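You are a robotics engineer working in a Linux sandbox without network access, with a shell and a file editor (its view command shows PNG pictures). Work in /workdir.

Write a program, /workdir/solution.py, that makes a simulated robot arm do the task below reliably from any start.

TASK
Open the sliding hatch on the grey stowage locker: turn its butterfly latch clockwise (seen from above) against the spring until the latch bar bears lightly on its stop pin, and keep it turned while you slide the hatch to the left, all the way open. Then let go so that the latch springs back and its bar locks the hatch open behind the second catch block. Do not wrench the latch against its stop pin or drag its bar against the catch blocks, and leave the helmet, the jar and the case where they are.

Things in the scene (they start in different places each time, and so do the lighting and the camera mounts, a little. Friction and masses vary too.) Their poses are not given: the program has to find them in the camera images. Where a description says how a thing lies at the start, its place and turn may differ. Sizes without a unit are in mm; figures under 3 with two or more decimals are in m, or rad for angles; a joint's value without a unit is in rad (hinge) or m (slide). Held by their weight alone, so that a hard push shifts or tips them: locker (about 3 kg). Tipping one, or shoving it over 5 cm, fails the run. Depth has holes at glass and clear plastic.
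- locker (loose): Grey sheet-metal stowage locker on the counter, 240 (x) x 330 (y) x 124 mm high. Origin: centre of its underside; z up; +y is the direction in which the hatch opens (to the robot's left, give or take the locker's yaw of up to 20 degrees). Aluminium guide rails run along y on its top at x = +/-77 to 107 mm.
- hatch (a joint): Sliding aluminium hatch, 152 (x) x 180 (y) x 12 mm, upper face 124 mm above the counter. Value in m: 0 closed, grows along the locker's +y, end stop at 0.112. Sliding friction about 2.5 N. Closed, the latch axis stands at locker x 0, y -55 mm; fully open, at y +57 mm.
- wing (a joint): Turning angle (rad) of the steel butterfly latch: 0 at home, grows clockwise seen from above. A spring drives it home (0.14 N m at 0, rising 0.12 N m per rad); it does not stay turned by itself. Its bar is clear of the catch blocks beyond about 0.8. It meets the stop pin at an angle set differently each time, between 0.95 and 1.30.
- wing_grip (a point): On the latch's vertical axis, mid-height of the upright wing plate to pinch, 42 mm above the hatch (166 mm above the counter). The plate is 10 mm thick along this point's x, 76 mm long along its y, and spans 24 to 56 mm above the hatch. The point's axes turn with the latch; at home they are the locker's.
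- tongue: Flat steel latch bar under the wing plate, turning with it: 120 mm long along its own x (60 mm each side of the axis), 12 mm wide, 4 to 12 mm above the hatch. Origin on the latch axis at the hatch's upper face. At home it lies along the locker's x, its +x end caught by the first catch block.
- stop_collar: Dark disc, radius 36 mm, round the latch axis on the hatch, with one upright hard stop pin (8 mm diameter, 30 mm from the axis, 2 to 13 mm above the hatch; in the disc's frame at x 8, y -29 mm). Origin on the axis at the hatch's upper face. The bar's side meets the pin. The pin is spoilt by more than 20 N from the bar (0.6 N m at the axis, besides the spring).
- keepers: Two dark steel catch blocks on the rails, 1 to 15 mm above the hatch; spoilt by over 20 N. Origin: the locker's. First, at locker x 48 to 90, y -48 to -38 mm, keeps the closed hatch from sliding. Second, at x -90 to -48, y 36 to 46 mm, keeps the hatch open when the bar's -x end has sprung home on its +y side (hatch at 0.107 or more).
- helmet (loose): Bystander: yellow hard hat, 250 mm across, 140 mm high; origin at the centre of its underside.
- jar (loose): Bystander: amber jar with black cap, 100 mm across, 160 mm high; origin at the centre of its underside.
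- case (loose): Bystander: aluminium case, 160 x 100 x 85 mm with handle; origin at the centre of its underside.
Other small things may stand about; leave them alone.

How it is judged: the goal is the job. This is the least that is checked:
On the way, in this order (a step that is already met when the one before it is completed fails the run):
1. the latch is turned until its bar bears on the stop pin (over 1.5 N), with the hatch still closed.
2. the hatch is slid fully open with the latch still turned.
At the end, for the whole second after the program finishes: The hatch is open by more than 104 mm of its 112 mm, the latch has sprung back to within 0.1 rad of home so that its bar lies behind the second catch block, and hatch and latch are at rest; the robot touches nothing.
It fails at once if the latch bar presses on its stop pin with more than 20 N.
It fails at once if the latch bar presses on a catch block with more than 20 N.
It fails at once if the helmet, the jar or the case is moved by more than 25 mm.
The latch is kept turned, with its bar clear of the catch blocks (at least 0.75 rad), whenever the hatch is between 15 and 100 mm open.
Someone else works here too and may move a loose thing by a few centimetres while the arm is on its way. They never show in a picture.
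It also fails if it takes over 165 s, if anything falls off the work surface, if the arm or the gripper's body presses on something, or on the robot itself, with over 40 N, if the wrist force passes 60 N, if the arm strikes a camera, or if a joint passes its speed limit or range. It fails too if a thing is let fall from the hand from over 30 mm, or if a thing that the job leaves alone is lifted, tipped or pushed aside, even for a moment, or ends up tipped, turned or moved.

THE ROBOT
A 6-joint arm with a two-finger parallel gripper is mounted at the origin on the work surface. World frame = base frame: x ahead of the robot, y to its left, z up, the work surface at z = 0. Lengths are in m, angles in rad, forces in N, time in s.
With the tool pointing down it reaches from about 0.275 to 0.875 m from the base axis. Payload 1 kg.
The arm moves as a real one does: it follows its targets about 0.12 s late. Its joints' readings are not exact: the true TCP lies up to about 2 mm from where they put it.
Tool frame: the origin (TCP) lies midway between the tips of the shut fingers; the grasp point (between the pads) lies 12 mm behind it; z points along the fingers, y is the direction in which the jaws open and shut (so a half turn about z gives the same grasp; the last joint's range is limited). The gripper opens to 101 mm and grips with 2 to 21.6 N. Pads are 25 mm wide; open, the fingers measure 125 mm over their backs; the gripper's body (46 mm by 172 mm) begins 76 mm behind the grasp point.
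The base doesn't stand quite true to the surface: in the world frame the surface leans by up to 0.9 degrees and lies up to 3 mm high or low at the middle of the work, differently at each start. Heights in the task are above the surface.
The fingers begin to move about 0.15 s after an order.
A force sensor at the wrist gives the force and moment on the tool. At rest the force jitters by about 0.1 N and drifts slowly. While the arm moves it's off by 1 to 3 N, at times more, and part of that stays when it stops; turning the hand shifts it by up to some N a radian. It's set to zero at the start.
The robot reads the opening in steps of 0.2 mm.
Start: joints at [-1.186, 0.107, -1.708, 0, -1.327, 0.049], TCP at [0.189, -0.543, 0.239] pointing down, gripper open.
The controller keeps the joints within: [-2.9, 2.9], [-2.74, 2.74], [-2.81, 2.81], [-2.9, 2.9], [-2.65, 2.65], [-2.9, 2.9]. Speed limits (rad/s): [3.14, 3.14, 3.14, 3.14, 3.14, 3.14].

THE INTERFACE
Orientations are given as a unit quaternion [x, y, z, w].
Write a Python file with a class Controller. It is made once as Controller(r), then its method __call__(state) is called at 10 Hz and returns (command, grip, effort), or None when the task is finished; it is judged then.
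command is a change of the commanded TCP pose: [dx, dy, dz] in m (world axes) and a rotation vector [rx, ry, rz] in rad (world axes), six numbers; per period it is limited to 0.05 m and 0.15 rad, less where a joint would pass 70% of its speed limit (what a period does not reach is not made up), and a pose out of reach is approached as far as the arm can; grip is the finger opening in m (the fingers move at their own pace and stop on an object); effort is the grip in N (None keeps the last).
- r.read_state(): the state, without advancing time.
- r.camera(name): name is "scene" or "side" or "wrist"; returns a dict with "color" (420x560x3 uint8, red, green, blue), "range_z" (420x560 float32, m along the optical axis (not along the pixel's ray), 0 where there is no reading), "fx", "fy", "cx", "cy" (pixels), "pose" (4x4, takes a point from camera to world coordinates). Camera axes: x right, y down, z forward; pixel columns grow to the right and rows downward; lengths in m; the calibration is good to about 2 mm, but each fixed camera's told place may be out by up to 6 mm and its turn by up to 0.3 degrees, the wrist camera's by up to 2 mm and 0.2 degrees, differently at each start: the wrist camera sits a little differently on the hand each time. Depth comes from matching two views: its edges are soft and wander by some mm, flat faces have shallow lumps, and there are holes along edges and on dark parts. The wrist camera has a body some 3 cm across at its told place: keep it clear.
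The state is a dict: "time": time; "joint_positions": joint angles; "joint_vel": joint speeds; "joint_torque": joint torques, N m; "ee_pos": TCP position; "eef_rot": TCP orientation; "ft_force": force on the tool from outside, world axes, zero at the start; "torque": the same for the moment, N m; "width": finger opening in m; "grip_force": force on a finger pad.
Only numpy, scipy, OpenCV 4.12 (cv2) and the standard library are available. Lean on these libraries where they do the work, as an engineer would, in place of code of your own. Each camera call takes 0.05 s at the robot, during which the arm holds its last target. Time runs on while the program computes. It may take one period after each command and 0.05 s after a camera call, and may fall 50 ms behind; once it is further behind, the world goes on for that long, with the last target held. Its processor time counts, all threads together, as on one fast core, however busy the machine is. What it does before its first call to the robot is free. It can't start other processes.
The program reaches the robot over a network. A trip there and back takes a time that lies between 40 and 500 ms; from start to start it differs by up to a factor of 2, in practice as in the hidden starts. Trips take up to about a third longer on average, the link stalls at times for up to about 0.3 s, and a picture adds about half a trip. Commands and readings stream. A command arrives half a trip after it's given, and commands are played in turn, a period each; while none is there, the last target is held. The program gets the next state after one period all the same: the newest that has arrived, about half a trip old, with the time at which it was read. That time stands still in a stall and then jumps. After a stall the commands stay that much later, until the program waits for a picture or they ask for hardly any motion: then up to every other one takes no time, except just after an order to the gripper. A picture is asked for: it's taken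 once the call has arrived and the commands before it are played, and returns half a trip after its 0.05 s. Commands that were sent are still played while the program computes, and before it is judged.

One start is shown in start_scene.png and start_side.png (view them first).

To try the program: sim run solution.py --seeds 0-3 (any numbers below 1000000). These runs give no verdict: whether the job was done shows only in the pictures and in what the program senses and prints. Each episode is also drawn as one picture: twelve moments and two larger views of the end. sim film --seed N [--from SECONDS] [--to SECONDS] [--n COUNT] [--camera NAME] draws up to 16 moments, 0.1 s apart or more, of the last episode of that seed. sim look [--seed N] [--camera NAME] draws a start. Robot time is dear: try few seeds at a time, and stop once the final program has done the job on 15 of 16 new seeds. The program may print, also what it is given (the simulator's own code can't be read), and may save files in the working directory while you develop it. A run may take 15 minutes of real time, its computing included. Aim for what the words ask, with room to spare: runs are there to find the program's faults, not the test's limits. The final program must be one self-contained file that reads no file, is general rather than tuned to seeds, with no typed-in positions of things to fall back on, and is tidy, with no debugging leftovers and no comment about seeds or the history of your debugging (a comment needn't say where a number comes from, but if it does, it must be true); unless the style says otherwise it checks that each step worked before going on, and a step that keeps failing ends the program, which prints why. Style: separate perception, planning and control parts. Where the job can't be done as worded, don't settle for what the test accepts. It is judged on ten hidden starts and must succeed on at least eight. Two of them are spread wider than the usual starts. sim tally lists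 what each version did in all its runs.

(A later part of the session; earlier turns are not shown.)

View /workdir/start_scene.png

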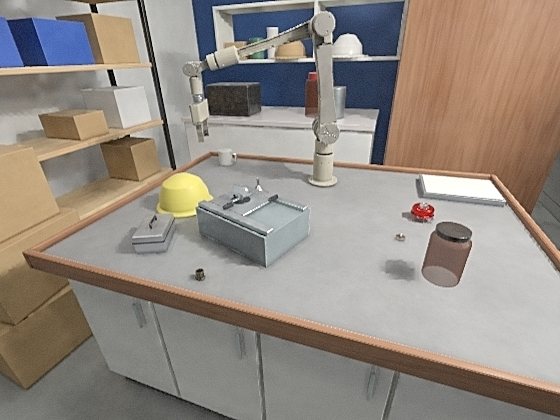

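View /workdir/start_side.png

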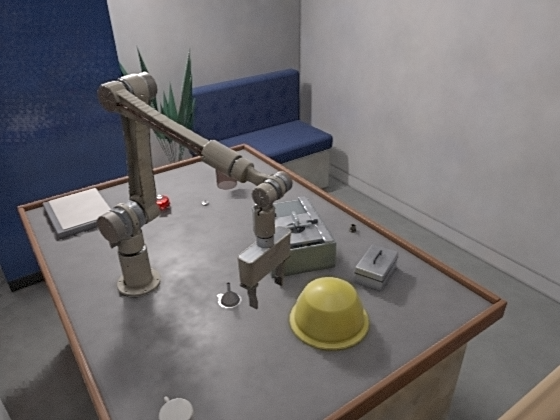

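```bash
cd /workdir; cat > p2x.py <<'E'

import pickle,time
def hand(normal,psi): return leaning_frame(normal,psi)*Rotation.from_euler('x',np.pi)
class Controller:
    def __init__(s,r): s.r=r; s.g=s.run(); s.log=[]; s.tag='go'; s.w=.101; s.e=21.6
    def __call__(s,st):
        s.st=st; c=next(s.g,None); s.log.append((s.tag,st,s.p.copy(),s.psi))
        if c is None:
            f='data/x_%d.pkl'%(time.time()*1000); print(f); pickle.dump((s.log,s.L.axes,s.L.latch,s.L.yaw,s.ims),open(f,'wb'))
        return c
    def step(s,p,psi):
        q=hand(s.n,psi); c=np.r_[p-s.p,(q*s.q.inv()).as_rotvec()]; s.p,s.q,s.psi=p,q,psi
        return c,s.w,s.e
    def wait(s,n):
        for k in range(n): yield s.step(s.p,s.psi)
    def move(s,p,psi,T,w=8,lin=False):
        p0,a0=s.p,s.psi; t=np.linspace(0,1,int(T*10)+1)[1:]
        for k in (t if lin else t*t*(3-2*t)): yield s.step(p0+k*(p-p0),a0+k*(psi-a0))
        yield from s.wait(w)
    def look(s,L,f=False):
        im=s.r.camera('wrist'); s.ims.append(im); L=fit_locker(im,L,f); print(L.latch.round(4),L.normal.round(4),round(L.yaw,4),L.slide,L.turn,fit_locker.q); return L
    def run(s):
        s.ims=[]
        s.p=s.st['ee_pos'].copy(); s.q=Rotation.from_quat(s.st['eef_rot']); j=s.st['joint_positions']; s.psi=j[0]-j[5]; s.n=np.array([0,0,1.])
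        L=find_locker([s.r.camera('scene')]); a=L.yaw+np.pi/2
        yield from s.move(s.p+[0,0,.06],s.psi,1,0)
        yield from s.move(L.latch+[0,0,.16],a-np.pi,3.5)
        L=s.look(L); s.n=L.normal; a=L.yaw+np.pi/2
        yield from s.wait(10)
        s.p=s.st['ee_pos'].copy(); s.q=Rotation.from_quat(s.st['eef_rot'])
        yield from s.move(L.latch+.09*s.n,a-np.pi,1.5)
        A=s.look(L); s.tag='air'
        yield from s.move(s.p,a,4)
        B=s.look(L)
        s.L=L=Locker((A.origin+B.origin)/2,unit(A.normal+B.normal),(A.yaw+B.yaw)/2); s.n=L.normal; a=L.yaw+np.pi/2
        s.tag='down'; s.w=.06
        g=L.latch+.030*s.n
        yield from s.move(g,a,1.5)
        s.look(L)
        s.tag='zero'; yield from s.wait(10)
        s.tag='close'
        for w in np.linspace(.06,0,15): s.w=w; yield from s.wait(1)
        yield from s.wait(12)
        ex,ey,ez=L.axes.T
        s.tag='px'; yield from s.move(g+.0005*ex,a,.3,12)
        s.tag='mx'; yield from s.move(g-.0005*ex,a,.3,12)
        s.tag='pz'; yield from s.move(g+.0005*ez,a,.3,12)
        s.tag='0'; yield from s.move(g,a,.3,12)
        s.tag='turn'; yield from s.move(g,a-.88,4,12)
        s.tag='creep'; t0=s.st['torque'][2]
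        while s.psi>a-1.5 and s.st['torque'][2]-t0-.12*(a-.88-s.psi)<.1: yield s.step(g,s.psi-.003)
        s.tag='pin'; yield from s.wait(15)
        s.tag='slide'; yield from s.move(g+.105*ey,s.psi,6,10)
        s.tag='end'; yield from s.move(g+.1135*ey,s.psi,5,15,True)
        s.tag='open'
        for w in np.linspace(.008,.101,40): s.w=w; yield from s.wait(1)
        yield from s.wait(12)
        s.tag='up'; yield from s.move(s.p+.09*ez,s.psi,1.5)
        s.look(replace(L,slide=.112),True)
E
cat p1.py p2x.py > x.py; sim run x.py --seeds 1-2
cat > lx.py <<'E'
import pickle,sys,glob,numpy as np
from scipy.spatial.transform import Rotation as R
np.set_printoptions(precision=2,suppress=True,linewidth=200,floatmode='fixed',sign=' ')
log,ax,lat,yaw,ims=pickle.load(open(sorted(glob.glob('data/x_*'))[int(sys.argv[1])],'rb'))
z=[s for t,s,_,_ in log if t=='zero']; f0=np.mean([s['ft_force'] for s in z],0); t0=np.mean([s['torque'] for s in z],0)
for t,s,p,psi in log[::4]:
    if t=='go': continue
    M=R.from_quat(s['eef_rot']).as_matrix(); a=(yaw+np.pi/2-np.arctan2(M[1,0],M[0,0])+1)%(2*np.pi)-1
    print('%5s %5.1f'%(t,s['time']),(p-lat)@ax*1e3,(s['ee_pos']-lat)@ax*1e3,'%.3f %.3f'%(yaw+np.pi/2-psi,a),(s['ft_force']-f0)@ax,((s['torque']-t0)@ax)[:2],'%.3f'%((s['torque']-t0)@ax)[2],'%.1f %.1f'%(s['width']*1e3,s['grip_force']))
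E
python3 lx.py 0
```

```bash
cd /workdir; python3 lx.py 1
```

```text
seed 1: ran (66.6 s, 0.16 s of it while the program computed)
  peaks (forces smoothed over 0.04 s; joint_speed as a share of its limit): {'wrist_N': 14.95, 'joint_speed': 0.37}
  printed:
    [0.5405 0.0469 0.1277] [ 0.0133 -0.0057  0.9999] 0.7036 0.0 0.0 (np.float64(0.034083333333333334), 6)
    [0.5408 0.0458 0.1274] [ 0.0138 -0.0056  0.9999] 0.7036 0.0 0.0 (np.float64(0.032), 5)
    [0.5404 0.0443 0.1273] [ 9.3e-03 -3.0e-04  1.0e+00] 0.7044 0.0 0.0 (np.float64(0.025333333333333333), 6)
    [0.5404 0.0445 0.127 ] [ 9.4e-03 -1.0e-04  1.0e+00] 0.7044 0.0 0.0 (np.float64(0.06725), 8)
    [0.4637 0.1377 0.1282] [ 0.014  -0.0012  0.9999] 0.6134 0.10664104963488767 -0.008612087324683751 (np.float64(0.06916666666666667), 6)
    data/x_1799187916353.pkl
seed 2: ran (72.62 s, 0.17 s of it while the program computed)
  peaks (forces smoothed over 0.04 s; joint_speed as a share of its limit): {'wrist_N': 8.92, 'joint_speed': 0.37}; upsets: ['locker was moved 19 mm at 17.7 s']
  printed:
    [ 5.408e-01 -1.000e-04  1.242e-01] [-0.0021 -0.0152  0.9999] 0.1026 0.0 0.0 (np.float64(0.029333333333333333), 4)
    [ 0.5408 -0.001   0.1244] [-0.002  -0.0157  0.9999] 0.1017 0.0 0.0 (np.float64(0.03758333333333334), 4)
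    [ 0.5429 -0.0034  0.1244] [-0.0065 -0.0117  0.9999] 0.103 0.0 0.0 (np.float64(0.028916666666666667), 6)
    [ 0.5592 -0.0125  0.1245] [-0.0064 -0.0113  0.9999] 0.1011 0.0 0.0 (np.float64(0.06591666666666667), 6)
    [0.5266 0.1097 0.1254] [-0.0028 -0.0117  0.9999] -0.059 0.11185211515499768 -0.006070332920652185 (np.float64(0.07841666666666666), 9)
    data/x_1799187918962.pkl
seed 1 drawn, picture: /workdir/pics/film_9_1.png
seed 2 drawn, picture: /workdir/pics/film_9_2.png
2 run
  air  11.1 [  1.10   1.19  90.30] [  0.88   1.07  90.38] 3.092 3.142 [ 0.91 -2.80  0.06] [-0.02 -0.00] -0.016 100.8 0.0
  air  11.5 [  1.10   1.19  90.30] [  0.86   1.12  90.33] 2.887 3.141 [ 0.84 -2.88 -0.05] [-0.01 -0.01] -0.015 100.8 0.0
  air  11.9 [  1.10   1.19  90.30] [  0.83   1.11  90.34] 2.560 3.061 [ 0.74 -2.37  0.48] [-0.01 -0.00] -0.009 100.8 0.0
  air  12.3 [  1.10   1.19  90.30] [  0.82   1.11  90.30] 2.148 2.831 [ 1.67 -2.26 -0.20] [-0.01 -0.00] -0.001 100.8 0.0
  air  12.7 [  1.10   1.19  90.30] [  0.85   1.11  90.32] 1.689 2.486 [ 1.92 -1.89  1.29] [-0.01 -0.01] 0.014 100.8 0.0
  air  13.1 [  1.10   1.19  90.30] [  0.83   1.08  90.33] 1.220 2.063 [ 2.37 -0.89  0.29] [-0.01 -0.01] 0.007 100.8 0.0
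  air  13.5 [  1.10   1.19  90.30] [  0.86   1.08  90.33] 0.780 1.600 [ 0.89 -0.87  0.29] [-0.01 -0.01] 0.012 100.8 0.0
  air  13.9 [  1.10   1.19  90.30] [  0.86   1.07  90.35] 0.406 1.135 [ 1.83 -1.02  0.31] [ 0.00 -0.01] 0.016 100.8 0.0
  air  14.3 [  1.10   1.19  90.30] [  0.84   1.07  90.32] 0.135 0.705 [ 0.81  0.04  0.78] [-0.01 -0.00] 0.022 100.8 0.0
  air  14.7 [  1.10   1.19  90.30] [  0.87   1.08  90.31] 0.006 0.348 [ 1.09 -0.09 -0.06] [ 0.00 -0.00] -0.002 100.8 0.0
  air  15.1 [  1.10   1.19  90.30] [  0.86   1.07  90.33] 0.000 0.102 [ 0.37 -0.08  0.36] [ 0.01 -0.00] -0.002 100.8 0.0
  air  15.5 [  1.10   1.19  90.30] [  0.87   1.09  90.30] 0.000 0.004 [-0.05 -0.10  0.13] [ 0.00  0.00] -0.004 100.8 0.0
 down  16.7 [  0.99   1.06  84.03] [  0.85   1.04  90.33] 0.000 0.001 [-0.01  0.09 -0.04] [-0.00 -0.00] 0.005 100.8 0.0
 down  17.1 [  0.60   0.65  63.16] [  0.87   1.02  90.29] 0.000 0.001 [-0.22  0.07  0.07] [-0.00 -0.00] -0.004 100.8 0.0
 down  17.5 [  0.19   0.21  40.58] [  0.59   0.69  81.04] 0.000 0.001 [ 0.40 -0.09 -0.17] [ 0.00  0.00] -0.003 61.8 0.0
 down  17.9 [ 0.00 -0.00 30.00] [  0.38   0.63  58.47] 0.000 0.000 [ 0.73 -0.17  0.63] [ 0.00 -0.00] -0.006 60.1 0.0
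 down  18.3 [ 0.00 -0.00 30.00] [-0.00  0.23 37.35] 0.000 0.000 [ 0.40  0.30  0.35] [-0.00 -0.00] -0.012 60.1 0.0
 down  18.7 [ 0.00 -0.00 30.00] [-0.17 -0.22 30.32] 0.000 0.000 [ 0.12 -0.04  0.15] [-0.00  0.00] -0.010 60.1 0.0
 zero  19.9 [ 0.00 -0.00 30.00] [-0.27 -0.14 30.07] 0.000 0.000 [ 0.09  0.09 -0.16] [ 0.00  0.00] 0.000 60.1 0.0
 zero  20.3 [ 0.00 -0.00 30.00] [-0.26 -0.13 30.06] 0.000 0.000 [ 0.03  0.09 -0.07] [-0.00 -0.00] 0.002 60.1 0.0
close  20.7 [ 0.00 -0.00 30.00] [-0.24 -0.13 30.09] 0.000 0.000 [-0.14 -0.14 -0.07] [-0.00 -0.00] -0.008 60.1 0.0
close  21.1 [ 0.00 -0.00 30.00] [-0.25 -0.13 30.09] 0.000 0.000 [-0.00 -0.01 -0.02] [-0.01  0.00] -0.002 60.1 0.0
close  21.5 [ 0.00 -0.00 30.00] [-0.24 -0.14 30.08] 0.000 0.000 [-0.10  0.03 -0.01] [ 0.00 -0.01] -0.000 53.7 0.0
close  21.9 [ 0.00 -0.00 30.00] [-0.25 -0.14 30.09] 0.000 0.000 [-0.10 -0.08 -0.08] [ 0.00 -0.00] -0.002 36.5 0.0
close  22.3 [ 0.00 -0.00 30.00] [-0.24 -0.12 30.07] 0.000 0.000 [-0.05 -0.16  0.16] [ 0.00  0.00] -0.005 19.8 0.0
close  22.7 [ 0.00 -0.00 30.00] [-0.15 -0.12 30.09] 0.000 0.001 [ 0.13 -0.13  0.19] [ 0.00 -0.02] 0.000 9.9 21.6
close  23.1 [ 0.00 -0.00 30.00] [-0.16 -0.12 30.09] 0.000 0.001 [ 0.07  0.03  0.03] [-0.00 -0.02] -0.005 9.9 21.6
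   px  23.5 [ 0.50 -0.00 30.00] [-0.15 -0.12 30.10] 0.000 0.001 [ 0.11 -0.12  0.23] [ 0.01 -0.01] -0.005 9.9 21.6
   px  23.9 [ 0.50 -0.00 30.00] [-0.17 -0.11 30.06] 0.000 0.001 [ 0.21 -0.03  0.19] [ 0.00 -0.02] -0.004 9.9 21.6
   px  24.3 [ 0.50 -0.00 30.00] [-0.16 -0.12 30.07] 0.000 0.001 [-0.33  0.32  1.38] [ 0.05  0.03] -0.006 9.9 21.6
   px  24.7 [ 0.50 -0.00 30.00] [-0.18 -0.12 30.05] 0.000 0.001 [-0.54  0.54  1.65] [ 0.07  0.08] 0.008 9.9 21.6
   mx  25.1 [-0.50 -0.00 30.00] [-0.16 -0.13 30.07] 0.000 0.001 [-1.05  0.25  2.19] [ 0.09  0.18] -0.009 9.9 21.6
   mx  25.5 [-0.50 -0.00 30.00] [-0.13 -0.13 30.06] 0.000 0.001 [-1.58  0.69  2.23] [ 0.14  0.28] -0.016 9.9 21.6
   mx  25.9 [-0.50 -0.00 30.00] [-0.13 -0.14 30.09] 0.000 0.000 [-0.83  0.40  1.58] [ 0.10  0.24] -0.033 9.9 21.6
   pz  26.3 [-0.37 -0.00 30.13] [-0.14 -0.11 30.06] 0.000 0.000 [ 0.01  0.28  1.09] [ 0.07  0.10] -0.022 9.9 21.6
   pz  26.7 [ 0.00 -0.00 30.50] [-0.15 -0.12 30.08] 0.000 0.000 [ 0.54  0.16  0.84] [ 0.00 -0.02] -0.021 9.9 21.6
   pz  27.1 [ 0.00 -0.00 30.50] [-0.17 -0.13 30.09] 0.000 0.000 [ 1.46 -0.43 -0.07] [-0.11 -0.18] -0.009 9.9 21.6
   pz  27.5 [ 0.00 -0.00 30.50] [-0.21 -0.11 30.09] 0.000 0.001 [ 2.26 -0.62 -1.29] [-0.17 -0.38] 0.000 9.9 21.6
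    0  27.9 [ 0.00 -0.00 30.13] [-0.21 -0.11 30.09] 0.000 0.001 [ 2.79 -0.92 -2.26] [-0.21 -0.51] 0.002 9.9 21.6
    0  28.3 [ 0.00 -0.00 30.00] [-0.20 -0.10 30.11] 0.000 0.001 [ 3.03 -1.48 -2.93] [-0.26 -0.58] -0.001 9.9 21.6
    0  28.7 [ 0.00 -0.00 30.00] [-0.20 -0.11 30.11] 0.000 0.001 [ 2.91 -1.27 -2.80] [-0.25 -0.59] -0.002 9.9 21.6
    0  29.1 [ 0.00 -0.00 30.00] [-0.20 -0.14 30.12] 0.000 0.001 [ 2.92 -1.15 -2.66] [-0.22 -0.56] -0.006 9.9 21.6
 turn  29.5 [ 0.00 -0.00 30.00] [-0.20 -0.11 30.11] 0.014 0.001 [ 2.73 -1.08 -2.69] [-0.20 -0.53] -0.007 9.9 21.6
 turn  29.9 [ 0.00 -0.00 30.00] [-0.19 -0.11 30.09] 0.071 0.000 [ 2.56 -0.99 -2.27] [-0.19 -0.50] -0.012 9.9 21.6
 turn  30.3 [ 0.00 -0.00 30.00] [-0.20 -0.09 30.10] 0.163 0.020 [ 2.65 -0.89 -2.24] [-0.16 -0.51] 0.155 9.9 21.6
 turn  30.7 [ 0.00 -0.00 30.00] [-0.19 -0.13 30.10] 0.278 0.087 [ 2.69 -0.54 -2.41] [-0.16 -0.52] 0.163 9.9 21.6
 turn  31.1 [ 0.00 -0.00 30.00] [-0.19 -0.12 30.10] 0.407 0.184 [ 3.33 -0.81 -2.74] [-0.17 -0.53] 0.173 9.9 21.6
 turn  31.5 [ 0.00 -0.00 30.00] [-0.16 -0.13 30.11] 0.538 0.302 [ 3.01 -0.59 -2.64] [-0.17 -0.53] 0.194 9.9 21.6
 turn  31.9 [ 0.00 -0.00 30.00] [-0.15 -0.13 30.09] 0.662 0.431 [ 3.60 -0.84 -2.86] [-0.18 -0.53] 0.210 9.9 21.6
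 turn  32.3 [ 0.00 -0.00 30.00] [-0.13 -0.13 30.10] 0.766 0.561 [ 3.49 -1.01 -2.39] [-0.16 -0.53] 0.230 9.9 21.6
 turn  32.7 [ 0.00 -0.00 30.00] [-0.12 -0.15 30.10] 0.842 0.682 [ 3.44 -0.99 -2.70] [-0.18 -0.53] 0.252 9.9 21.6
 turn  33.1 [ 0.00 -0.00 30.00] [-0.12 -0.14 30.10] 0.878 0.783 [ 3.26 -1.34 -2.84] [-0.22 -0.54] 0.258 9.9 21.6
 turn  33.5 [ 0.00 -0.00 30.00] [-0.10 -0.18 30.11] 0.880 0.852 [ 3.94 -1.06 -2.78] [-0.25 -0.56] 0.270 9.9 21.6
 turn  33.9 [ 0.00 -0.00 30.00] [-0.12 -0.17 30.08] 0.880 0.879 [ 4.17 -1.61 -2.83] [-0.29 -0.59] 0.262 9.9 21.6
 turn  34.3 [ 0.00 -0.00 30.00] [-0.12 -0.16 30.09] 0.880 0.880 [ 4.39 -1.72 -2.87] [-0.31 -0.62] 0.269 9.9 21.6
creep  34.7 [ 0.00 -0.00 30.00] [-0.50 -0.04 30.10] 0.889 0.881 [ 3.93 -1.37 -2.60] [-0.29 -0.57] 0.270 9.9 21.6
creep  35.1 [ 0.00 -0.00 30.00] [-0.47 -0.05 30.13] 0.901 0.881 [ 3.81 -1.46 -2.67] [-0.30 -0.56] 0.265 9.9 21.6
creep  35.5 [ 0.00 -0.00 30.00] [-0.50 -0.02 30.09] 0.913 0.892 [ 3.61 -1.48 -2.40] [-0.28 -0.55] 0.274 9.9 21.6
creep  35.9 [ 0.00 -0.00 30.00] [-0.49 -0.04 30.09] 0.925 0.904 [ 3.43 -0.98 -2.12] [-0.24 -0.49] 0.271 9.9 21.6
creep  36.3 [ 0.00 -0.00 30.00] [-0.46 -0.01 30.11] 0.937 0.916 [ 3.58 -0.89 -1.99] [-0.23 -0.46] 0.267 9.9 21.6
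creep  36.7 [ 0.00 -0.00 30.00] [-0.46 -0.04 30.12] 0.949 0.928 [ 3.09 -1.30 -1.84] [-0.21 -0.43] 0.270 9.9 21.6
creep  37.1 [ 0.00 -0.00 30.00] [-0.47 -0.05 30.08] 0.961 0.940 [ 2.88 -1.21 -1.41] [-0.17 -0.38] 0.275 9.9 21.6
creep  37.5 [ 0.00 -0.00 30.00] [-0.48 -0.05 30.09] 0.973 0.952 [ 3.05 -0.82 -1.28] [-0.13 -0.34] 0.268 9.9 21.6
creep  37.9 [ 0.00 -0.00 30.00] [-0.47 -0.08 30.10] 0.985 0.964 [ 2.65 -0.50 -0.73] [-0.10 -0.29] 0.271 9.9 21.6
creep  38.3 [ 0.00 -0.00 30.00] [-0.46 -0.04 30.06] 0.997 0.976 [ 2.67 -0.70 -0.68] [-0.07 -0.23] 0.280 9.9 21.6
creep  38.7 [ 0.00 -0.00 30.00] [-0.44 -0.06 30.08] 1.009 0.988 [ 2.25 -0.48 -0.45] [-0.05 -0.17] 0.275 9.9 21.6
creep  39.1 [ 0.00 -0.00 30.00] [-0.46 -0.05 30.06] 1.021 1.000 [ 1.94 -0.10  0.07] [-0.03 -0.11] 0.277 9.9 21.6
creep  39.5 [ 0.00 -0.00 30.00] [-0.44 -0.06 30.08] 1.033 1.012 [ 1.41 -0.01  0.05] [-0.02 -0.05] 0.280 9.9 21.6
creep  39.9 [ 0.00 -0.00 30.00] [-0.44 -0.09 30.08] 1.045 1.024 [ 1.16  0.22  0.32] [ 0.00  0.01] 0.289 9.9 21.6
creep  40.3 [ 0.00 -0.00 30.00] [-0.45 -0.07 30.06] 1.057 1.036 [ 0.80  0.10  0.57] [ 0.03  0.07] 0.280 9.9 21.6
creep  40.7 [ 0.00 -0.00 30.00] [-0.42 -0.07 30.09] 1.069 1.048 [ 0.52  0.12  0.66] [ 0.03  0.12] 0.289 9.9 21.6
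creep  41.1 [ 0.00 -0.00 30.00] [-0.41 -0.09 30.09] 1.081 1.060 [ 0.85  0.06  0.77] [ 0.06  0.18] 0.292 9.9 21.6
creep  41.5 [ 0.00 -0.00 30.00] [-0.40 -0.07 30.10] 1.093 1.071 [ 0.20  0.44  1.22] [ 0.06  0.23] 0.327 9.9 21.6
  pin  41.9 [ 0.00 -0.00 30.00] [-0.38 -0.07 30.07] 1.096 1.081 [-0.26  0.17  1.38] [ 0.07  0.27] 0.439 9.9 21.7
  pin  42.3 [ 0.00 -0.00 30.00] [-0.36 -0.06 30.07] 1.096 1.093 [-0.36  0.09  1.49] [ 0.07  0.31] 0.544 10.1 21.8
  pin  42.7 [ 0.00 -0.00 30.00] [-0.34 -0.07 30.10] 1.096 1.095 [-0.47  0.34  1.53] [ 0.07  0.35] 0.558 10.1 21.9
  pin  43.1 [ 0.00 -0.00 30.00] [-0.33 -0.06 30.07] 1.096 1.096 [-0.59  0.30  1.43] [ 0.07  0.39] 0.568 10.1 21.9
slide  43.5 [  0.00   1.34  30.00] [-0.36 -0.07 30.06] 1.096 1.096 [-0.82  0.39  1.57] [ 0.07  0.42] 0.568 10.1 21.9
slide  43.9 [  0.00   5.10  30.00] [-0.34 -0.05 30.06] 1.096 1.096 [-0.98  0.22  1.73] [ 0.09  0.45] 0.565 10.1 21.9
slide  44.3 [  0.00  10.92  30.00] [-0.32 -0.01 30.07] 1.096 1.097 [-1.63 -1.96  0.24] [-0.30  0.55] 0.567 10.1 21.9
slide  44.7 [  0.00  18.42  30.00] [-0.31  5.53 30.06] 1.096 1.096 [-1.69 -2.80 -0.57] [-0.48  0.57] 0.561 10.1 21.9
slide  45.1 [  0.00  27.22  30.00] [  0.23  12.26  30.04] 1.096 1.098 [-1.00 -2.68 -0.63] [-0.51  0.45] 0.511 9.9 21.8
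slide  45.5 [  0.00  36.96  30.00] [  0.47  20.08  30.04] 1.096 1.097 [ 0.24 -3.04 -1.02] [-0.55  0.27] 0.488 9.9 21.7
slide  45.9 [  0.00  47.26  30.00] [  0.53  29.06  30.00] 1.096 1.096 [ 1.23 -2.99 -2.46] [-0.54  0.00] 0.483 9.9 21.7
slide  46.3 [  0.00  57.74  30.00] [-0.04 38.87 29.95] 1.096 1.099 [ 2.19 -2.94 -2.76] [-0.53 -0.11] 0.387 9.9 21.7
slide  46.7 [  0.00  68.04  30.00] [  0.15  49.25  29.94] 1.096 1.097 [ 3.47 -3.19 -4.03] [-0.53 -0.28] 0.376 9.9 21.6
slide  47.1 [  0.00  77.78  30.00] [-0.42 59.75 29.90] 1.096 1.098 [ 3.50 -3.17 -4.19] [-0.53 -0.35] 0.315 9.9 21.6
slide  47.5 [  0.00  86.58  30.00] [-0.27 69.94 29.86] 1.096 1.097 [ 3.61 -3.34 -4.57] [-0.53 -0.42] 0.312 9.9 21.6
slide  47.9 [  0.00  94.08  30.00] [-0.04 79.56 29.83] 1.096 1.096 [ 4.45 -2.88 -5.42] [-0.53 -0.52] 0.296 9.9 21.6
slide  48.3 [  0.00  99.90  30.00] [-0.55 88.11 29.81] 1.096 1.097 [ 3.76 -2.97 -5.85] [-0.53 -0.48] 0.289 9.9 21.6
slide  48.7 [   0.00  103.66   30.00] [-0.34 95.33 29.77] 1.096 1.096 [ 4.02 -2.99 -7.07] [-0.51 -0.51] 0.291 9.9 21.6
slide  49.1 [   0.00  105.00   30.00] [ -0.41 100.79  29.83] 1.096 1.096 [ 3.97 -3.16 -6.82] [-0.51 -0.54] 0.286 9.9 21.6
slide  49.5 [   0.00  105.00   30.00] [ -0.91 104.08  29.77] 1.096 1.096 [ 3.18 -3.00 -7.46] [-0.51 -0.42] 0.287 9.9 21.6
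slide  49.9 [   0.00  105.00   30.00] [ -0.84 104.94  29.79] 1.096 1.096 [ 2.34 -3.02 -7.28] [-0.48 -0.29] 0.285 9.9 21.6
  end  50.3 [   0.00  105.34   30.00] [ -0.84 104.99  29.78] 1.096 1.096 [ 1.83 -2.94 -7.01] [-0.49 -0.19] 0.289 9.9 21.6
  end  50.7 [   0.00  106.02   30.00] [ -0.87 105.03  29.75] 1.096 1.096 [ 1.48 -2.99 -6.55] [-0.48 -0.09] 0.290 9.9 21.6
  end  51.1 [   0.00  106.70   30.00] [ -0.83 105.48  29.76] 1.096 1.096 [ 1.17 -2.90 -6.65] [-0.49  0.01] 0.287 9.9 21.6
  end  51.5 [   0.00  107.38   30.00] [ -0.79 106.15  29.75] 1.096 1.096 [ 0.30 -2.93 -7.30] [-0.49  0.13] 0.282 9.9 21.6
  end  51.9 [   0.00  108.06   30.00] [ -0.36 107.00  29.74] 1.096 1.096 [ 0.49 -2.56 -8.02] [-0.45  0.16] 0.290 9.9 21.6
  end  52.3 [   0.00  108.74   30.00] [ -0.05 107.57  29.77] 1.096 1.097 [ 0.89 -2.71 -9.61] [-0.48  0.11] 0.288 9.9 21.6
  end  52.7 [   0.00  109.42   30.00] [   0.07  108.18   29.77] 1.096 1.096 [  1.82  -2.78 -10.27] [-0.50 -0.01] 0.284 9.9 21.6
  end  53.1 [   0.00  110.10   30.00] [ -0.03 109.00  29.79] 1.096 1.096 [  2.51  -2.45 -11.27] [-0.45 -0.16] 0.285 9.9 21.6
  end  53.5 [   0.00  110.78   30.00] [ -0.25 109.64  29.80] 1.096 1.096 [  2.48  -2.43 -11.72] [-0.42 -0.23] 0.284 9.9 21.6
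  end  53.9 [   0.00  111.46   30.00] [ -0.45 110.29  29.80] 1.096 1.096 [  2.27  -2.40 -12.20] [-0.40 -0.22] 0.286 9.9 21.6
  end  54.3 [   0.00  112.14   30.00] [ -0.61 110.96  29.78] 1.096 1.096 [  2.14  -2.35 -12.60] [-0.39 -0.18] 0.286 9.9 21.6
  end  54.7 [   0.00  112.82   30.00] [ -0.66 111.67  29.78] 1.096 1.096 [  1.88  -2.17 -12.95] [-0.37 -0.15] 0.283 9.9 21.6
  end  55.1 [   0.00  113.50   30.00] [ -0.58 112.35  29.79] 1.096 1.096 [  1.65  -1.96 -13.38] [-0.34 -0.10] 0.292 9.9 21.6
  end  55.5 [   0.00  113.50   30.00] [ -0.46 112.99  29.81] 1.096 1.096 [  1.66  -1.90 -13.89] [-0.32 -0.08] 0.279 9.9 21.6
  end  55.9 [   0.00  113.50   30.00] [ -0.39 113.61  29.79] 1.096 1.096 [  1.77  -1.86 -14.24] [-0.30 -0.09] 0.285 9.9 21.6
  end  56.3 [   0.00  113.50   30.00] [ -0.39 113.63  29.81] 1.096 1.096 [  1.90  -1.46 -14.47] [-0.27 -0.12] 0.280 9.9 21.6
 open  56.7 [   0.00  113.50   30.00] [ -0.39 113.63  29.80] 1.096 1.096 [  1.99  -1.51 -14.63] [-0.22 -0.11] 0.289 9.9 21.6
 open  57.1 [   0.00  113.50   30.00] [ -0.38 113.62  29.80] 1.096 1.096 [  2.17  -1.43 -14.70] [-0.22 -0.13] 0.292 9.9 21.6
 open  57.5 [   0.00  113.50   30.00] [ -0.37 113.64  29.88] 1.096 1.096 [  1.87  -1.14 -14.45] [-0.18 -0.13] 0.288 10.3 10.1
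 open  57.9 [   0.00  113.50   30.00] [ -0.29 113.74  32.34] 1.096 1.098 [ 0.85  0.22 -9.26] [ 0.08  0.17] 0.237 18.7 6.3
 open  58.3 [   0.00  113.50   30.00] [ -0.67 112.98  34.90] 1.096 1.098 [-1.49  0.32 -5.59] [ 0.02  0.57] 0.206 28.2 4.4
 open  58.7 [   0.00  113.50   30.00] [ -0.49 111.18  36.49] 1.096 1.099 [-2.31 -1.72 -3.46] [-0.26  0.69] 0.182 37.8 3.3
 open  59.1 [   0.00  113.50   30.00] [ -0.03 110.35  37.75] 1.096 1.101 [-2.69 -1.47 -2.67] [-0.27  0.75] 0.130 47.3 1.9
 open  59.5 [   0.00  113.50   30.00] [   0.57  110.32   37.92] 1.096 1.102 [-1.58 -1.38 -2.14] [-0.28  0.58] 0.120 56.8 1.5
 open  59.9 [   0.00  113.50   30.00] [   2.98  109.34   40.03] 1.096 1.102 [-0.35 -1.66 -0.89] [-0.29  0.41] 0.087 66.4 1.0
 open  60.3 [   0.00  113.50   30.00] [   5.29  109.60   41.51] 1.096 1.105 [ 0.75 -0.87 -0.12] [-0.08  0.11] 0.044 75.9 0.2
 open  60.7 [   0.00  113.50   30.00] [   6.20  109.79   42.00] 1.096 1.106 [ 1.36 -0.28  0.05] [ 0.01  0.01] 0.015 85.4 0.0
 open  61.1 [   0.00  113.50   30.00] [   6.19  109.72   42.04] 1.096 1.106 [ 1.38 -0.20  0.21] [ 0.01  0.00] 0.022 95.0 0.0
 open  61.5 [   0.00  113.50   30.00] [   6.23  109.73   42.06] 1.096 1.106 [ 1.14 -0.36  0.09] [ 0.01  0.01] 0.018 100.8 0.0
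   up  61.9 [   0.00  113.50   31.15] [   6.22  109.73   42.06] 1.096 1.106 [ 1.29 -0.45  0.39] [ 0.01 -0.00] 0.010 100.8 0.0
   up  62.3 [   0.00  113.50   53.33] [   6.22  109.75   42.06] 1.096 1.106 [ 1.27 -0.19  0.30] [ 0.01 -0.00] 0.020 100.8 0.0
   up  62.7 [   0.00  113.50   88.32] [   3.90  111.24   41.15] 1.096 1.101 [ 1.42 -0.78  0.34] [ 0.01 -0.01] 0.013 100.8 0.0
   up  63.1 [   0.00  113.50  115.63] [ -0.20 113.34  60.13] 1.096 1.097 [ 1.53 -1.12  0.34] [-0.00 -0.01] 0.014 100.8 0.0
   up  63.5 [   0.00  113.50  120.00] [ -0.04 113.58  94.91] 1.096 1.096 [ 0.61 -0.07  0.39] [ 0.00 -0.01] 0.015 100.8 0.0
   up  63.9 [   0.00  113.50  120.00] [ -0.09 113.51 118.02] 1.096 1.096 [ 1.60 -0.41  0.42] [ 0.00 -0.01] 0.016 100.8 0.0
```

```text
  air  11.1 [-0.70  2.01 89.80] [-0.84  1.78 89.88] 3.091 3.142 [ 0.92 -1.00 -0.02] [ 0.01  0.01] -0.013 100.8 0.0
  air  11.5 [-0.70  2.01 89.80] [-0.85  1.79 89.84] 2.886 3.141 [ 0.57 -1.24  0.10] [ 0.01  0.00] -0.008 100.8 0.0
  air  11.9 [-0.70  2.01 89.80] [-0.82  1.79 89.89] 2.559 3.059 [ 1.14 -1.09  0.30] [ 0.01  0.01] -0.022 100.8 0.0
  air  12.3 [-0.70  2.01 89.80] [-0.83  1.78 89.91] 2.147 2.831 [ 1.15 -1.65  0.35] [ 0.01  0.01] -0.008 100.8 0.0
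  air  12.7 [-0.70  2.01 89.80] [-0.82  1.79 89.88] 1.688 2.485 [ 0.75 -0.68  0.56] [ 0.01  0.01] -0.012 100.8 0.0
  air  13.1 [-0.70  2.01 89.80] [-0.83  1.82 89.88] 1.220 2.062 [ 1.18 -0.58  0.35] [ 0.00  0.02] -0.008 100.8 0.0
  air  13.5 [-0.70  2.01 89.80] [-0.85  1.78 89.87] 0.780 1.600 [ 1.44 -0.30  0.03] [ 0.00  0.01] -0.014 100.8 0.0
  air  13.9 [-0.70  2.01 89.80] [-0.85  1.78 89.78] 0.405 1.134 [ 0.36 -0.03 -0.53] [-0.00  0.01] -0.004 100.8 0.0
  air  14.3 [-0.70  2.01 89.80] [-0.85  1.74 89.77] 0.135 0.704 [ 0.03  0.13 -0.20] [ 0.01 -0.00] -0.003 100.8 0.0
  air  14.7 [-0.70  2.01 89.80] [-0.87  1.76 89.74] 0.005 0.348 [ 0.41  0.47  0.35] [ 0.00 -0.00] -0.007 100.8 0.0
  air  15.1 [-0.70  2.01 89.80] [-0.87  1.72 89.74] -0.000 0.101 [ 0.04 -0.17  0.24] [-0.00  0.00] 0.004 100.8 0.0
  air  15.5 [-0.70  2.01 89.80] [-0.92  1.74 89.74] -0.000 0.003 [-0.22 -0.19  0.57] [-0.01 -0.01] -0.002 100.8 0.0
 down  16.7 [-0.63  1.80 83.58] [-0.96  1.75 89.75] -0.000 0.000 [-0.13 -0.07  0.13] [-0.01 -0.01] -0.004 100.8 0.0
 down  17.1 [-0.39  1.11 62.88] [-0.95  1.76 89.77] -0.000 0.000 [-0.09  0.38  0.36] [ 0.00 -0.00] 0.002 100.8 0.0
 down  17.5 [-0.12  0.35 40.49] [-0.55  1.31 80.11] -0.000 0.001 [ 0.15 -0.27 -0.30] [ 0.01 -0.00] -0.007 61.6 0.0
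 down  17.9 [-0.00 -0.00 30.00] [-0.44  0.93 57.75] 0.000 -0.000 [-0.03 -0.20 -0.09] [-0.01 -0.00] -0.010 60.1 0.0
 down  18.3 [-0.00 -0.00 30.00] [-0.31  0.12 37.01] 0.000 -0.000 [ 0.26  0.09  0.19] [-0.00  0.00] -0.003 60.1 0.0
 down  18.7 [-0.00 -0.00 30.00] [-0.04 -0.27 30.29] 0.000 0.000 [ 0.22 -0.19 -0.03] [ 0.00  0.00] -0.003 60.1 0.0
 zero  19.9 [-0.00 -0.00 30.00] [-0.11 -0.21 30.10] 0.000 0.000 [-0.15 -0.06 -0.14] [-0.01  0.01] 0.004 60.1 0.0
 zero  20.3 [-0.00 -0.00 30.00] [-0.12 -0.22 30.13] 0.000 0.000 [-0.09 -0.15  0.05] [-0.00 -0.00] -0.003 60.1 0.0
close  20.7 [-0.00 -0.00 30.00] [-0.18 -0.23 30.05] 0.000 0.000 [ 0.00  0.01 -0.19] [ 0.00 -0.00] 0.002 60.1 0.0
close  21.1 [-0.00 -0.00 30.00] [-0.21 -0.24 30.00] 0.000 0.000 [-0.08  0.09 -0.13] [-0.00  0.00] -0.003 60.1 0.0
close  21.5 [-0.00 -0.00 30.00] [-0.19 -0.23 30.01] 0.000 0.000 [ 0.08 -0.13 -0.17] [-0.00  0.01] -0.008 53.9 0.0
close  21.9 [-0.00 -0.00 30.00] [ 2.13 -0.28 29.98] 0.000 -0.000 [ 3.63 -1.04 -1.12] [-0.01 -0.51] 0.005 37.0 1.4
close  22.3 [-0.00 -0.00 30.00] [ 4.98 -0.22 30.01] 0.000 0.001 [ 6.11 -0.33 -3.22] [-0.06 -1.04] -0.045 19.8 2.9
close  22.7 [-0.00 -0.00 30.00] [ 3.90 -0.20 30.08] 0.000 0.008 [ 4.92 -0.69 -2.10] [-0.10 -0.70] -0.200 9.9 21.5
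close  23.1 [-0.00 -0.00 30.00] [ 3.89 -0.24 30.06] 0.000 0.008 [ 4.84 -0.25 -1.61] [-0.05 -0.68] -0.202 9.9 21.5
   px  23.5 [ 0.50 -0.00 30.00] [ 3.90 -0.23 30.06] 0.000 0.008 [ 4.63 -0.32 -1.36] [-0.03 -0.68] -0.197 9.9 21.5
   px  23.9 [ 0.50 -0.00 30.00] [ 3.90 -0.24 30.07] 0.000 0.008 [ 4.66 -0.29 -1.38] [-0.04 -0.68] -0.203 9.9 21.5
   px  24.3 [ 0.50 -0.00 30.00] [ 3.88 -0.22 30.08] 0.000 0.007 [ 5.02 -0.12 -1.67] [-0.04 -0.77] -0.214 9.9 21.5
   px  24.7 [ 0.50 -0.00 30.00] [ 3.89 -0.22 30.08] 0.000 0.007 [ 5.11 -0.30 -1.56] [-0.04 -0.77] -0.209 9.9 21.5
   mx  25.1 [-0.50 -0.00 30.00] [ 3.87 -0.22 30.06] 0.000 0.007 [ 5.02 -0.49 -1.50] [-0.04 -0.77] -0.220 9.9 21.5
   mx  25.5 [-0.50 -0.00 30.00] [ 3.88 -0.21 30.05] 0.000 0.007 [ 5.06 -0.40 -1.76] [-0.05 -0.78] -0.212 9.9 21.5
   mx  25.9 [-0.50 -0.00 30.00] [ 3.87 -0.23 30.05] 0.000 0.007 [ 5.57 -0.21 -2.47] [-0.06 -0.85] -0.209 9.9 21.5
   pz  26.3 [-0.37 -0.00 30.13] [ 3.90 -0.21 30.08] 0.000 0.007 [ 5.48 -0.34 -2.30] [-0.05 -0.84] -0.206 9.9 21.5
   pz  26.7 [-0.00 -0.00 30.50] [ 3.87 -0.23 30.06] 0.000 0.007 [ 5.57 -0.39 -2.29] [-0.07 -0.84] -0.214 9.9 21.5
   pz  27.1 [-0.00 -0.00 30.50] [ 3.89 -0.22 30.09] 0.000 0.007 [ 5.47 -0.61 -2.43] [-0.06 -0.84] -0.211 9.9 21.5
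   pz  27.5 [-0.00 -0.00 30.50] [ 3.87 -0.23 30.07] 0.000 0.007 [ 5.82 -0.42 -2.55] [-0.06 -0.87] -0.207 9.9 21.5
    0  27.9 [-0.00 -0.00 30.13] [ 3.88 -0.23 30.07] 0.000 0.007 [ 5.74 -0.49 -2.42] [-0.06 -0.87] -0.216 9.9 21.5
    0  28.3 [-0.00 -0.00 30.00] [ 3.89 -0.22 30.09] 0.000 0.007 [ 5.43 -0.42 -2.52] [-0.07 -0.88] -0.219 9.9 21.5
    0  28.7 [-0.00 -0.00 30.00] [ 3.88 -0.21 30.08] 0.000 0.007 [ 5.61 -0.40 -2.55] [-0.06 -0.86] -0.211 9.9 21.5
    0  29.1 [-0.00 -0.00 30.00] [ 3.90 -0.21 30.07] 0.000 0.007 [ 5.39 -0.31 -2.75] [-0.06 -0.86] -0.211 9.9 21.5
 turn  29.5 [-0.00 -0.00 30.00] [ 3.89 -0.21 30.08] 0.014 0.007 [ 5.70 -0.31 -2.58] [-0.06 -0.85] -0.218 9.9 21.5
 turn  29.9 [-0.00 -0.00 30.00] [ 3.89 -0.21 30.10] 0.071 0.007 [ 5.42 -0.45 -2.44] [-0.07 -0.86] -0.222 9.9 21.5
 turn  30.3 [-0.00 -0.00 30.00] [ 3.89 -0.25 30.07] 0.163 0.017 [ 5.79 -0.06 -2.72] [-0.11 -0.83] 0.107 9.9 21.5
 turn  30.7 [-0.00 -0.00 30.00] [ 1.24 -0.17 30.08] 0.278 0.085 [ 3.74 -0.29 -2.11] [-0.05 -0.81] 0.203 9.9 21.6
 turn  31.1 [-0.00 -0.00 30.00] [ 0.30 -0.18 30.10] 0.407 0.184 [ 4.45 -0.43 -2.44] [-0.05 -0.94] 0.214 9.9 21.6
 turn  31.5 [-0.00 -0.00 30.00] [-0.09 -0.38 30.08] 0.538 0.302 [ 4.39 -0.54 -2.51] [-0.08 -0.93] 0.217 9.9 21.6
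 turn  31.9 [-0.00 -0.00 30.00] [-0.17 -0.77 30.10] 0.662 0.432 [ 4.53 -0.52 -2.70] [-0.13 -0.93] 0.243 9.9 21.6
 turn  32.3 [-0.00 -0.00 30.00] [-0.36 -1.11 30.08] 0.766 0.562 [ 4.61 -1.18 -2.41] [-0.18 -0.89] 0.254 9.9 21.6
 turn  32.7 [-0.00 -0.00 30.00] [-0.53 -1.53 30.11] 0.842 0.683 [ 4.04 -1.86 -2.38] [-0.30 -0.86] 0.263 9.9 21.6
 turn  33.1 [-0.00 -0.00 30.00] [-0.54 -1.25 30.06] 0.878 0.784 [ 3.33 -2.31 -2.13] [-0.54 -0.76] 0.278 9.9 21.6
 turn  33.5 [-0.00 -0.00 30.00] [ 0.05 -0.38 30.09] 0.880 0.852 [ 4.58 -2.75 -1.97] [-0.59 -0.82] 0.277 9.9 21.6
 turn  33.9 [-0.00 -0.00 30.00] [-0.56 -0.07 30.08] 0.880 0.879 [ 3.24 -2.59 -1.24] [-0.55 -0.69] 0.273 9.9 21.6
 turn  34.3 [-0.00 -0.00 30.00] [-0.52 -0.05 30.09] 0.880 0.880 [ 3.06 -2.43 -1.06] [-0.55 -0.59] 0.276 9.9 21.6
creep  34.7 [-0.00 -0.00 30.00] [-0.52 -0.08 30.07] 0.889 0.880 [ 2.76 -2.38 -0.98] [-0.54 -0.50] 0.267 9.9 21.6
creep  35.1 [-0.00 -0.00 30.00] [-0.51 -0.08 30.05] 0.901 0.880 [ 2.39 -2.40 -0.56] [-0.53 -0.44] 0.262 9.9 21.6
creep  35.5 [-0.00 -0.00 30.00] [-0.43 -0.17 30.09] 0.913 0.892 [ 1.99 -2.42 -0.37] [-0.54 -0.35] 0.255 9.9 21.6
creep  35.9 [-0.00 -0.00 30.00] [-0.36 -0.27 30.04] 0.925 0.904 [ 1.87 -2.31 -0.27] [-0.54 -0.28] 0.262 9.9 21.6
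creep  36.3 [-0.00 -0.00 30.00] [-0.29 -0.36 30.06] 0.937 0.916 [ 1.36 -2.44 -0.19] [-0.57 -0.25] 0.270 9.9 21.6
creep  36.7 [-0.00 -0.00 30.00] [-0.15 -0.40 30.09] 0.949 0.928 [ 1.17 -2.54 -0.04] [-0.58 -0.24] 0.269 9.9 21.6
creep  37.1 [-0.00 -0.00 30.00] [-0.10 -0.34 30.07] 0.961 0.940 [ 1.94 -2.66 -0.25] [-0.59 -0.26] 0.272 9.9 21.6
creep  37.5 [-0.00 -0.00 30.00] [-0.01 -0.31 30.07] 0.973 0.952 [ 1.85 -2.58 -0.38] [-0.59 -0.27] 0.285 9.9 21.6
creep  37.9 [-0.00 -0.00 30.00] [ 0.08 -0.31 30.08] 0.985 0.964 [ 2.04 -2.78 -0.27] [-0.60 -0.32] 0.276 9.9 21.6
creep  38.3 [-0.00 -0.00 30.00] [ 0.14 -0.29 30.09] 0.997 0.976 [ 2.23 -2.69 -0.99] [-0.60 -0.39] 0.282 9.9 21.6
creep  38.7 [-0.00 -0.00 30.00] [ 0.21 -0.30 30.09] 1.009 0.988 [ 2.92 -2.74 -1.18] [-0.61 -0.48] 0.290 9.9 21.6
creep  39.1 [-0.00 -0.00 30.00] [ 0.27 -0.28 30.09] 1.021 1.000 [ 3.73 -2.64 -1.65] [-0.62 -0.57] 0.299 9.9 21.6
creep  39.5 [-0.00 -0.00 30.00] [ 0.35 -0.28 30.09] 1.033 1.012 [ 4.09 -2.61 -2.05] [-0.62 -0.68] 0.292 9.9 21.6
creep  39.9 [-0.00 -0.00 30.00] [-0.50  0.14 30.10] 1.045 1.024 [ 3.40 -2.10 -2.31] [-0.55 -0.65] 0.284 9.9 21.6
creep  40.3 [-0.00 -0.00 30.00] [-0.46  0.06 30.07] 1.057 1.036 [ 3.09 -2.24 -2.00] [-0.52 -0.58] 0.283 9.9 21.6
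creep  40.7 [-0.00 -0.00 30.00] [-0.37 -0.03 30.11] 1.069 1.047 [ 2.86 -2.04 -1.78] [-0.51 -0.51] 0.293 9.9 21.6
creep  41.1 [-0.00 -0.00 30.00] [-0.32 -0.16 30.09] 1.081 1.059 [ 2.75 -2.02 -1.82] [-0.53 -0.46] 0.290 9.9 21.6
creep  41.5 [-0.00 -0.00 30.00] [-0.30 -0.29 30.06] 1.093 1.071 [ 2.66 -2.41 -1.71] [-0.54 -0.44] 0.293 9.9 21.6
creep  41.9 [-0.00 -0.00 30.00] [-0.22 -0.37 30.08] 1.105 1.084 [ 2.54 -2.51 -1.87] [-0.56 -0.45] 0.296 9.9 21.6
creep  42.3 [-0.00 -0.00 30.00] [-0.16 -0.38 30.09] 1.117 1.096 [ 2.79 -2.73 -1.53] [-0.60 -0.47] 0.294 9.9 21.6
creep  42.7 [-0.00 -0.00 30.00] [-0.08 -0.33 30.08] 1.129 1.108 [ 3.07 -2.95 -1.54] [-0.62 -0.49] 0.301 9.9 21.6
creep  43.1 [-0.00 -0.00 30.00] [-0.00 -0.33 30.10] 1.141 1.120 [ 3.16 -2.90 -1.56] [-0.62 -0.53] 0.302 9.9 21.6
creep  43.5 [-0.00 -0.00 30.00] [ 0.05 -0.33 30.11] 1.153 1.132 [ 3.78 -2.56 -1.78] [-0.62 -0.59] 0.310 9.9 21.6
creep  43.9 [-0.00 -0.00 30.00] [ 0.10 -0.33 30.08] 1.165 1.144 [ 4.13 -2.77 -2.20] [-0.62 -0.65] 0.309 9.9 21.6
creep  44.3 [-0.00 -0.00 30.00] [ 0.14 -0.29 30.08] 1.177 1.156 [ 4.69 -2.90 -2.70] [-0.64 -0.73] 0.308 9.9 21.6
creep  44.7 [-0.00 -0.00 30.00] [-0.62  0.07 30.11] 1.189 1.168 [ 3.21 -2.11 -1.86] [-0.54 -0.62] 0.302 9.9 21.6
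creep  45.1 [-0.00 -0.00 30.00] [-0.56 -0.05 30.09] 1.201 1.180 [ 2.65 -1.92 -1.07] [-0.51 -0.46] 0.298 9.9 21.6
creep  45.5 [-0.00 -0.00 30.00] [-0.51 -0.20 30.08] 1.213 1.192 [ 2.11 -1.99 -1.20] [-0.51 -0.36] 0.294 9.9 21.6
creep  45.9 [-0.00 -0.00 30.00] [-0.45 -0.28 30.08] 1.225 1.204 [ 1.82 -2.44 -1.05] [-0.52 -0.27] 0.290 9.9 21.6
creep  46.3 [-0.00 -0.00 30.00] [-0.40 -0.42 30.08] 1.237 1.216 [ 1.64 -2.57 -0.85] [-0.55 -0.22] 0.299 9.9 21.6
creep  46.7 [-0.00 -0.00 30.00] [-0.35 -0.39 30.08] 1.249 1.228 [ 1.50 -2.37 -0.64] [-0.58 -0.18] 0.302 9.9 21.6
creep  47.1 [-0.00 -0.00 30.00] [-0.28 -0.34 30.07] 1.261 1.240 [ 1.29 -2.58 -0.34] [-0.59 -0.13] 0.303 9.9 21.6
creep  47.5 [-0.00 -0.00 30.00] [-0.27 -0.33 30.06] 1.273 1.250 [ 1.07 -2.68 -0.12] [-0.58 -0.10] 0.367 9.9 21.7
  pin  47.9 [-0.00 -0.00 30.00] [-0.20 -0.19 30.06] 1.276 1.261 [ 1.54 -2.28 -0.21] [-0.57 -0.07] 0.474 9.9 21.8
  pin  48.3 [-0.00 -0.00 30.00] [-0.17 -0.16 30.06] 1.276 1.273 [ 1.51 -2.36 -0.22] [-0.56 -0.06] 0.568 10.1 21.9
  pin  48.7 [-0.00 -0.00 30.00] [-0.17 -0.17 30.05] 1.276 1.276 [ 1.42 -2.31 -0.20] [-0.57 -0.05] 0.584 10.1 22.0
  pin  49.1 [-0.00 -0.00 30.00] [-0.17 -0.13 30.04] 1.276 1.276 [ 1.22 -2.62 -0.14] [-0.56 -0.05] 0.580 10.1 22.0
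slide  49.5 [-0.00  1.34 30.00] [-0.16 -0.14 30.06] 1.276 1.276 [ 1.45 -2.55 -0.15] [-0.56 -0.05] 0.592 10.1 22.0
slide  49.9 [-0.00  5.10 30.00] [-0.13 -0.12 30.07] 1.276 1.276 [ 1.62 -2.71 -0.49] [-0.56 -0.04] 0.594 10.1 22.0
slide  50.3 [-0.00 10.92 30.00] [-0.03  1.33 30.08] 1.276 1.277 [ 1.03 -2.63  0.21] [-0.57 -0.02] 0.600 10.1 22.0
slide  50.7 [-0.00 18.42 30.00] [  0.31   5.88  30.09] 1.276 1.276 [ 1.67 -2.77 -1.25] [-0.58 -0.08] 0.594 10.1 22.0
slide  51.1 [-0.00 27.22 30.00] [-0.25 12.14 30.03] 1.276 1.279 [ 1.80 -2.39 -1.66] [-0.59 -0.13] 0.527 10.1 21.9
slide  51.5 [-0.00 36.96 30.00] [-0.12 19.85 30.03] 1.276 1.278 [ 1.51 -2.88 -1.15] [-0.62 -0.15] 0.468 9.9 21.7
slide  51.9 [-0.00 47.26 30.00] [  0.67  28.77  30.00] 1.276 1.277 [ 3.33 -2.52 -2.11] [-0.66 -0.37] 0.464 9.9 21.7
slide  52.3 [-0.00 57.74 30.00] [-0.23 38.60 29.96] 1.276 1.279 [ 3.07 -2.65 -3.07] [-0.66 -0.43] 0.361 9.9 21.7
slide  52.7 [-0.00 68.04 30.00] [  0.64  48.93  29.96] 1.276 1.277 [ 4.31 -3.39 -3.73] [-0.69 -0.67] 0.348 9.9 21.6
slide  53.1 [-0.00 77.78 30.00] [  0.29  59.41  29.90] 1.276 1.277 [ 5.36 -3.48 -4.36] [-0.69 -0.72] 0.313 9.9 21.6
slide  53.5 [-0.00 86.58 30.00] [-0.16 69.64 29.89] 1.276 1.277 [ 4.57 -3.41 -4.11] [-0.68 -0.71] 0.323 9.9 21.6
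slide  53.9 [-0.00 94.08 30.00] [-0.59 79.20 29.85] 1.276 1.276 [ 4.47 -3.12 -3.72] [-0.66 -0.67] 0.320 9.9 21.6
slide  54.3 [-0.00 99.90 30.00] [-0.91 87.81 29.82] 1.276 1.277 [ 3.51 -3.34 -4.02] [-0.66 -0.64] 0.319 9.9 21.6
slide  54.7 [ -0.00 103.66  30.00] [-0.05 95.02 29.84] 1.276 1.276 [ 5.06 -3.24 -4.76] [-0.69 -0.76] 0.323 9.9 21.6
slide  55.1 [ -0.00 105.00  30.00] [ -0.54 100.51  29.79] 1.276 1.276 [ 3.69 -3.21 -4.40] [-0.65 -0.67] 0.305 9.9 21.6
slide  55.5 [ -0.00 105.00  30.00] [ -0.14 103.79  29.81] 1.276 1.276 [ 4.62 -2.92 -5.38] [-0.66 -0.75] 0.322 9.9 21.6
slide  55.9 [ -0.00 105.00  30.00] [ -0.02 104.74  29.78] 1.276 1.276 [ 4.99 -3.06 -5.23] [-0.68 -0.78] 0.316 9.9 21.6
  end  56.3 [ -0.00 105.34  30.00] [ -0.02 104.72  29.79] 1.276 1.276 [ 5.06 -3.08 -5.28] [-0.68 -0.78] 0.312 9.9 21.6
  end  56.7 [ -0.00 106.02  30.00] [ -0.05 104.72  29.76] 1.276 1.276 [ 5.01 -3.09 -5.52] [-0.66 -0.78] 0.324 9.9 21.6
  end  57.1 [ -0.00 106.70  30.00] [   0.04  105.16   29.79] 1.276 1.276 [ 4.91 -3.18 -5.25] [-0.68 -0.78] 0.322 9.9 21.6
  end  57.5 [ -0.00 107.38  30.00] [   0.11  105.80   29.81] 1.276 1.276 [ 5.27 -2.92 -5.26] [-0.67 -0.80] 0.314 9.9 21.6
  end  57.9 [ -0.00 108.06  30.00] [   0.17  106.48   29.79] 1.276 1.276 [ 5.13 -2.93 -5.39] [-0.68 -0.82] 0.318 9.9 21.6
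  end  58.3 [ -0.00 108.74  30.00] [ -0.30 107.34  29.77] 1.276 1.277 [ 4.14 -2.79 -4.94] [-0.64 -0.71] 0.319 9.9 21.6
  end  58.7 [ -0.00 109.42  30.00] [ -0.41 107.94  29.78] 1.276 1.276 [ 4.24 -3.07 -5.12] [-0.66 -0.69] 0.314 9.9 21.6
  end  59.1 [ -0.00 110.10  30.00] [ -0.33 108.62  29.78] 1.276 1.276 [ 4.44 -2.98 -5.75] [-0.65 -0.70] 0.308 9.9 21.6
  end  59.5 [ -0.00 110.78  30.00] [ -0.22 109.29  29.80] 1.276 1.276 [ 4.46 -3.02 -6.04] [-0.65 -0.72] 0.317 9.9 21.6
  end  59.9 [ -0.00 111.46  30.00] [ -0.17 109.98  29.79] 1.276 1.276 [ 4.43 -3.13 -6.45] [-0.65 -0.74] 0.320 9.9 21.6
  end  60.3 [ -0.00 112.14  30.00] [ -0.10 110.65  29.77] 1.276 1.276 [ 4.67 -3.23 -6.87] [-0.67 -0.77] 0.320 9.9 21.6
  end  60.7 [ -0.00 112.82  30.00] [ -0.75 111.60  29.78] 1.276 1.277 [ 3.74 -2.52 -6.56] [-0.60 -0.68] 0.308 9.9 21.6
  end  61.1 [ -0.00 113.50  30.00] [ -0.71 112.00  29.78] 1.276 1.277 [ 3.31 -2.95 -6.83] [-0.63 -0.60] 0.313 9.9 21.6
  end  61.5 [ -0.00 113.50  30.00] [ -0.63 112.70  29.78] 1.276 1.276 [ 3.36 -3.20 -7.45] [-0.63 -0.55] 0.309 9.9 21.6
  end  61.9 [ -0.00 113.50  30.00] [ -0.54 113.28  29.79] 1.276 1.276 [ 3.12 -2.59 -7.73] [-0.62 -0.50] 0.306 9.9 21.6
  end  62.3 [ -0.00 113.50  30.00] [ -0.54 113.31  29.79] 1.276 1.276 [ 2.62 -2.79 -7.97] [-0.61 -0.43] 0.312 9.9 21.6
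 open  62.7 [ -0.00 113.50  30.00] [ -0.52 113.30  29.77] 1.276 1.276 [ 2.23 -2.81 -7.99] [-0.61 -0.37] 0.305 9.9 21.6
 open  63.1 [ -0.00 113.50  30.00] [ -0.54 113.33  29.78] 1.276 1.276 [ 2.03 -2.78 -7.93] [-0.60 -0.29] 0.301 9.9 21.6
 open  63.5 [ -0.00 113.50  30.00] [ -0.52 113.57  29.84] 1.276 1.277 [ 1.49 -2.32 -7.65] [-0.42 -0.20] 0.298 10.3 10.7
 open  63.9 [ -0.00 113.50  30.00] [ -2.38 116.57  30.67] 1.276 1.280 [-1.44  1.62 -5.05] [ 0.17  0.42] 0.203 18.7 5.5
 open  64.3 [ -0.00 113.50  30.00] [ -4.55 116.29  31.15] 1.276 1.281 [-3.74  0.39 -3.39] [-0.02  0.84] 0.161 28.2 3.8
 open  64.7 [ -0.00 113.50  30.00] [ -4.22 115.33  31.83] 1.276 1.281 [-3.61 -0.93 -2.17] [-0.26  0.82] 0.161 37.8 3.0
 open  65.1 [ -0.00 113.50  30.00] [ -4.77 114.68  32.22] 1.276 1.281 [-4.61 -1.71 -1.51] [-0.37  1.00] 0.151 47.3 2.5
 open  65.5 [ -0.00 113.50  30.00] [ -3.67 114.05  32.76] 1.276 1.281 [-4.05 -2.55 -1.25] [-0.52  0.85] 0.148 56.8 2.1
 open  65.9 [ -0.00 113.50  30.00] [ -3.17 113.79  33.22] 1.276 1.282 [-3.54 -2.60 -0.66] [-0.52  0.81] 0.127 66.4 1.8
 open  66.3 [ -0.00 113.50  30.00] [   4.70  116.50   37.73] 1.276 1.288 [ 1.85  0.31 -0.05] [ 0.01 -0.06] -0.014 75.9 0.0
 open  66.7 [ -0.00 113.50  30.00] [   4.53  116.59   37.90] 1.276 1.288 [ 1.06  0.44 -0.18] [ 0.00 -0.01] -0.005 85.4 0.0
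 open  67.1 [ -0.00 113.50  30.00] [   4.09  116.44   37.45] 1.276 1.288 [ 0.50  0.42 -0.39] [-0.01  0.01] -0.007 95.0 0.0
 open  67.5 [ -0.00 113.50  30.00] [   3.95  116.45   37.33] 1.276 1.288 [ 0.24  0.21 -0.31] [-0.00  0.02] -0.014 100.8 0.0
   up  67.9 [ -0.00 113.50  31.15] [   4.15  116.46   37.58] 1.276 1.288 [ 0.85  0.31  0.08] [-0.00  0.02] -0.012 100.8 0.0
   up  68.3 [ -0.00 113.50  53.33] [   4.21  116.46   37.64] 1.276 1.288 [ 0.68  0.05 -0.03] [-0.01  0.01] -0.013 100.8 0.0
   up  68.7 [ -0.00 113.50  88.32] [   2.41  115.36   37.99] 1.276 1.281 [ 0.52  0.63  0.08] [-0.00  0.02] -0.017 100.8 0.0
   up  69.1 [ -0.00 113.50 115.63] [ -0.16 113.40  60.17] 1.276 1.277 [ 0.75  0.52 -0.00] [-0.00  0.01] -0.016 100.8 0.0
   up  69.5 [ -0.00 113.50 120.00] [ -0.07 113.27  94.94] 1.276 1.277 [ 0.38  0.29 -0.54] [ 0.01  0.01] -0.013 100.8 0.0
   up  69.9 [ -0.00 113.50 120.00] [ -0.02 113.28 118.09] 1.276 1.276 [ 0.83  0.10 -0.51] [ 0.01  0.00] -0.012 100.8 0.0
```

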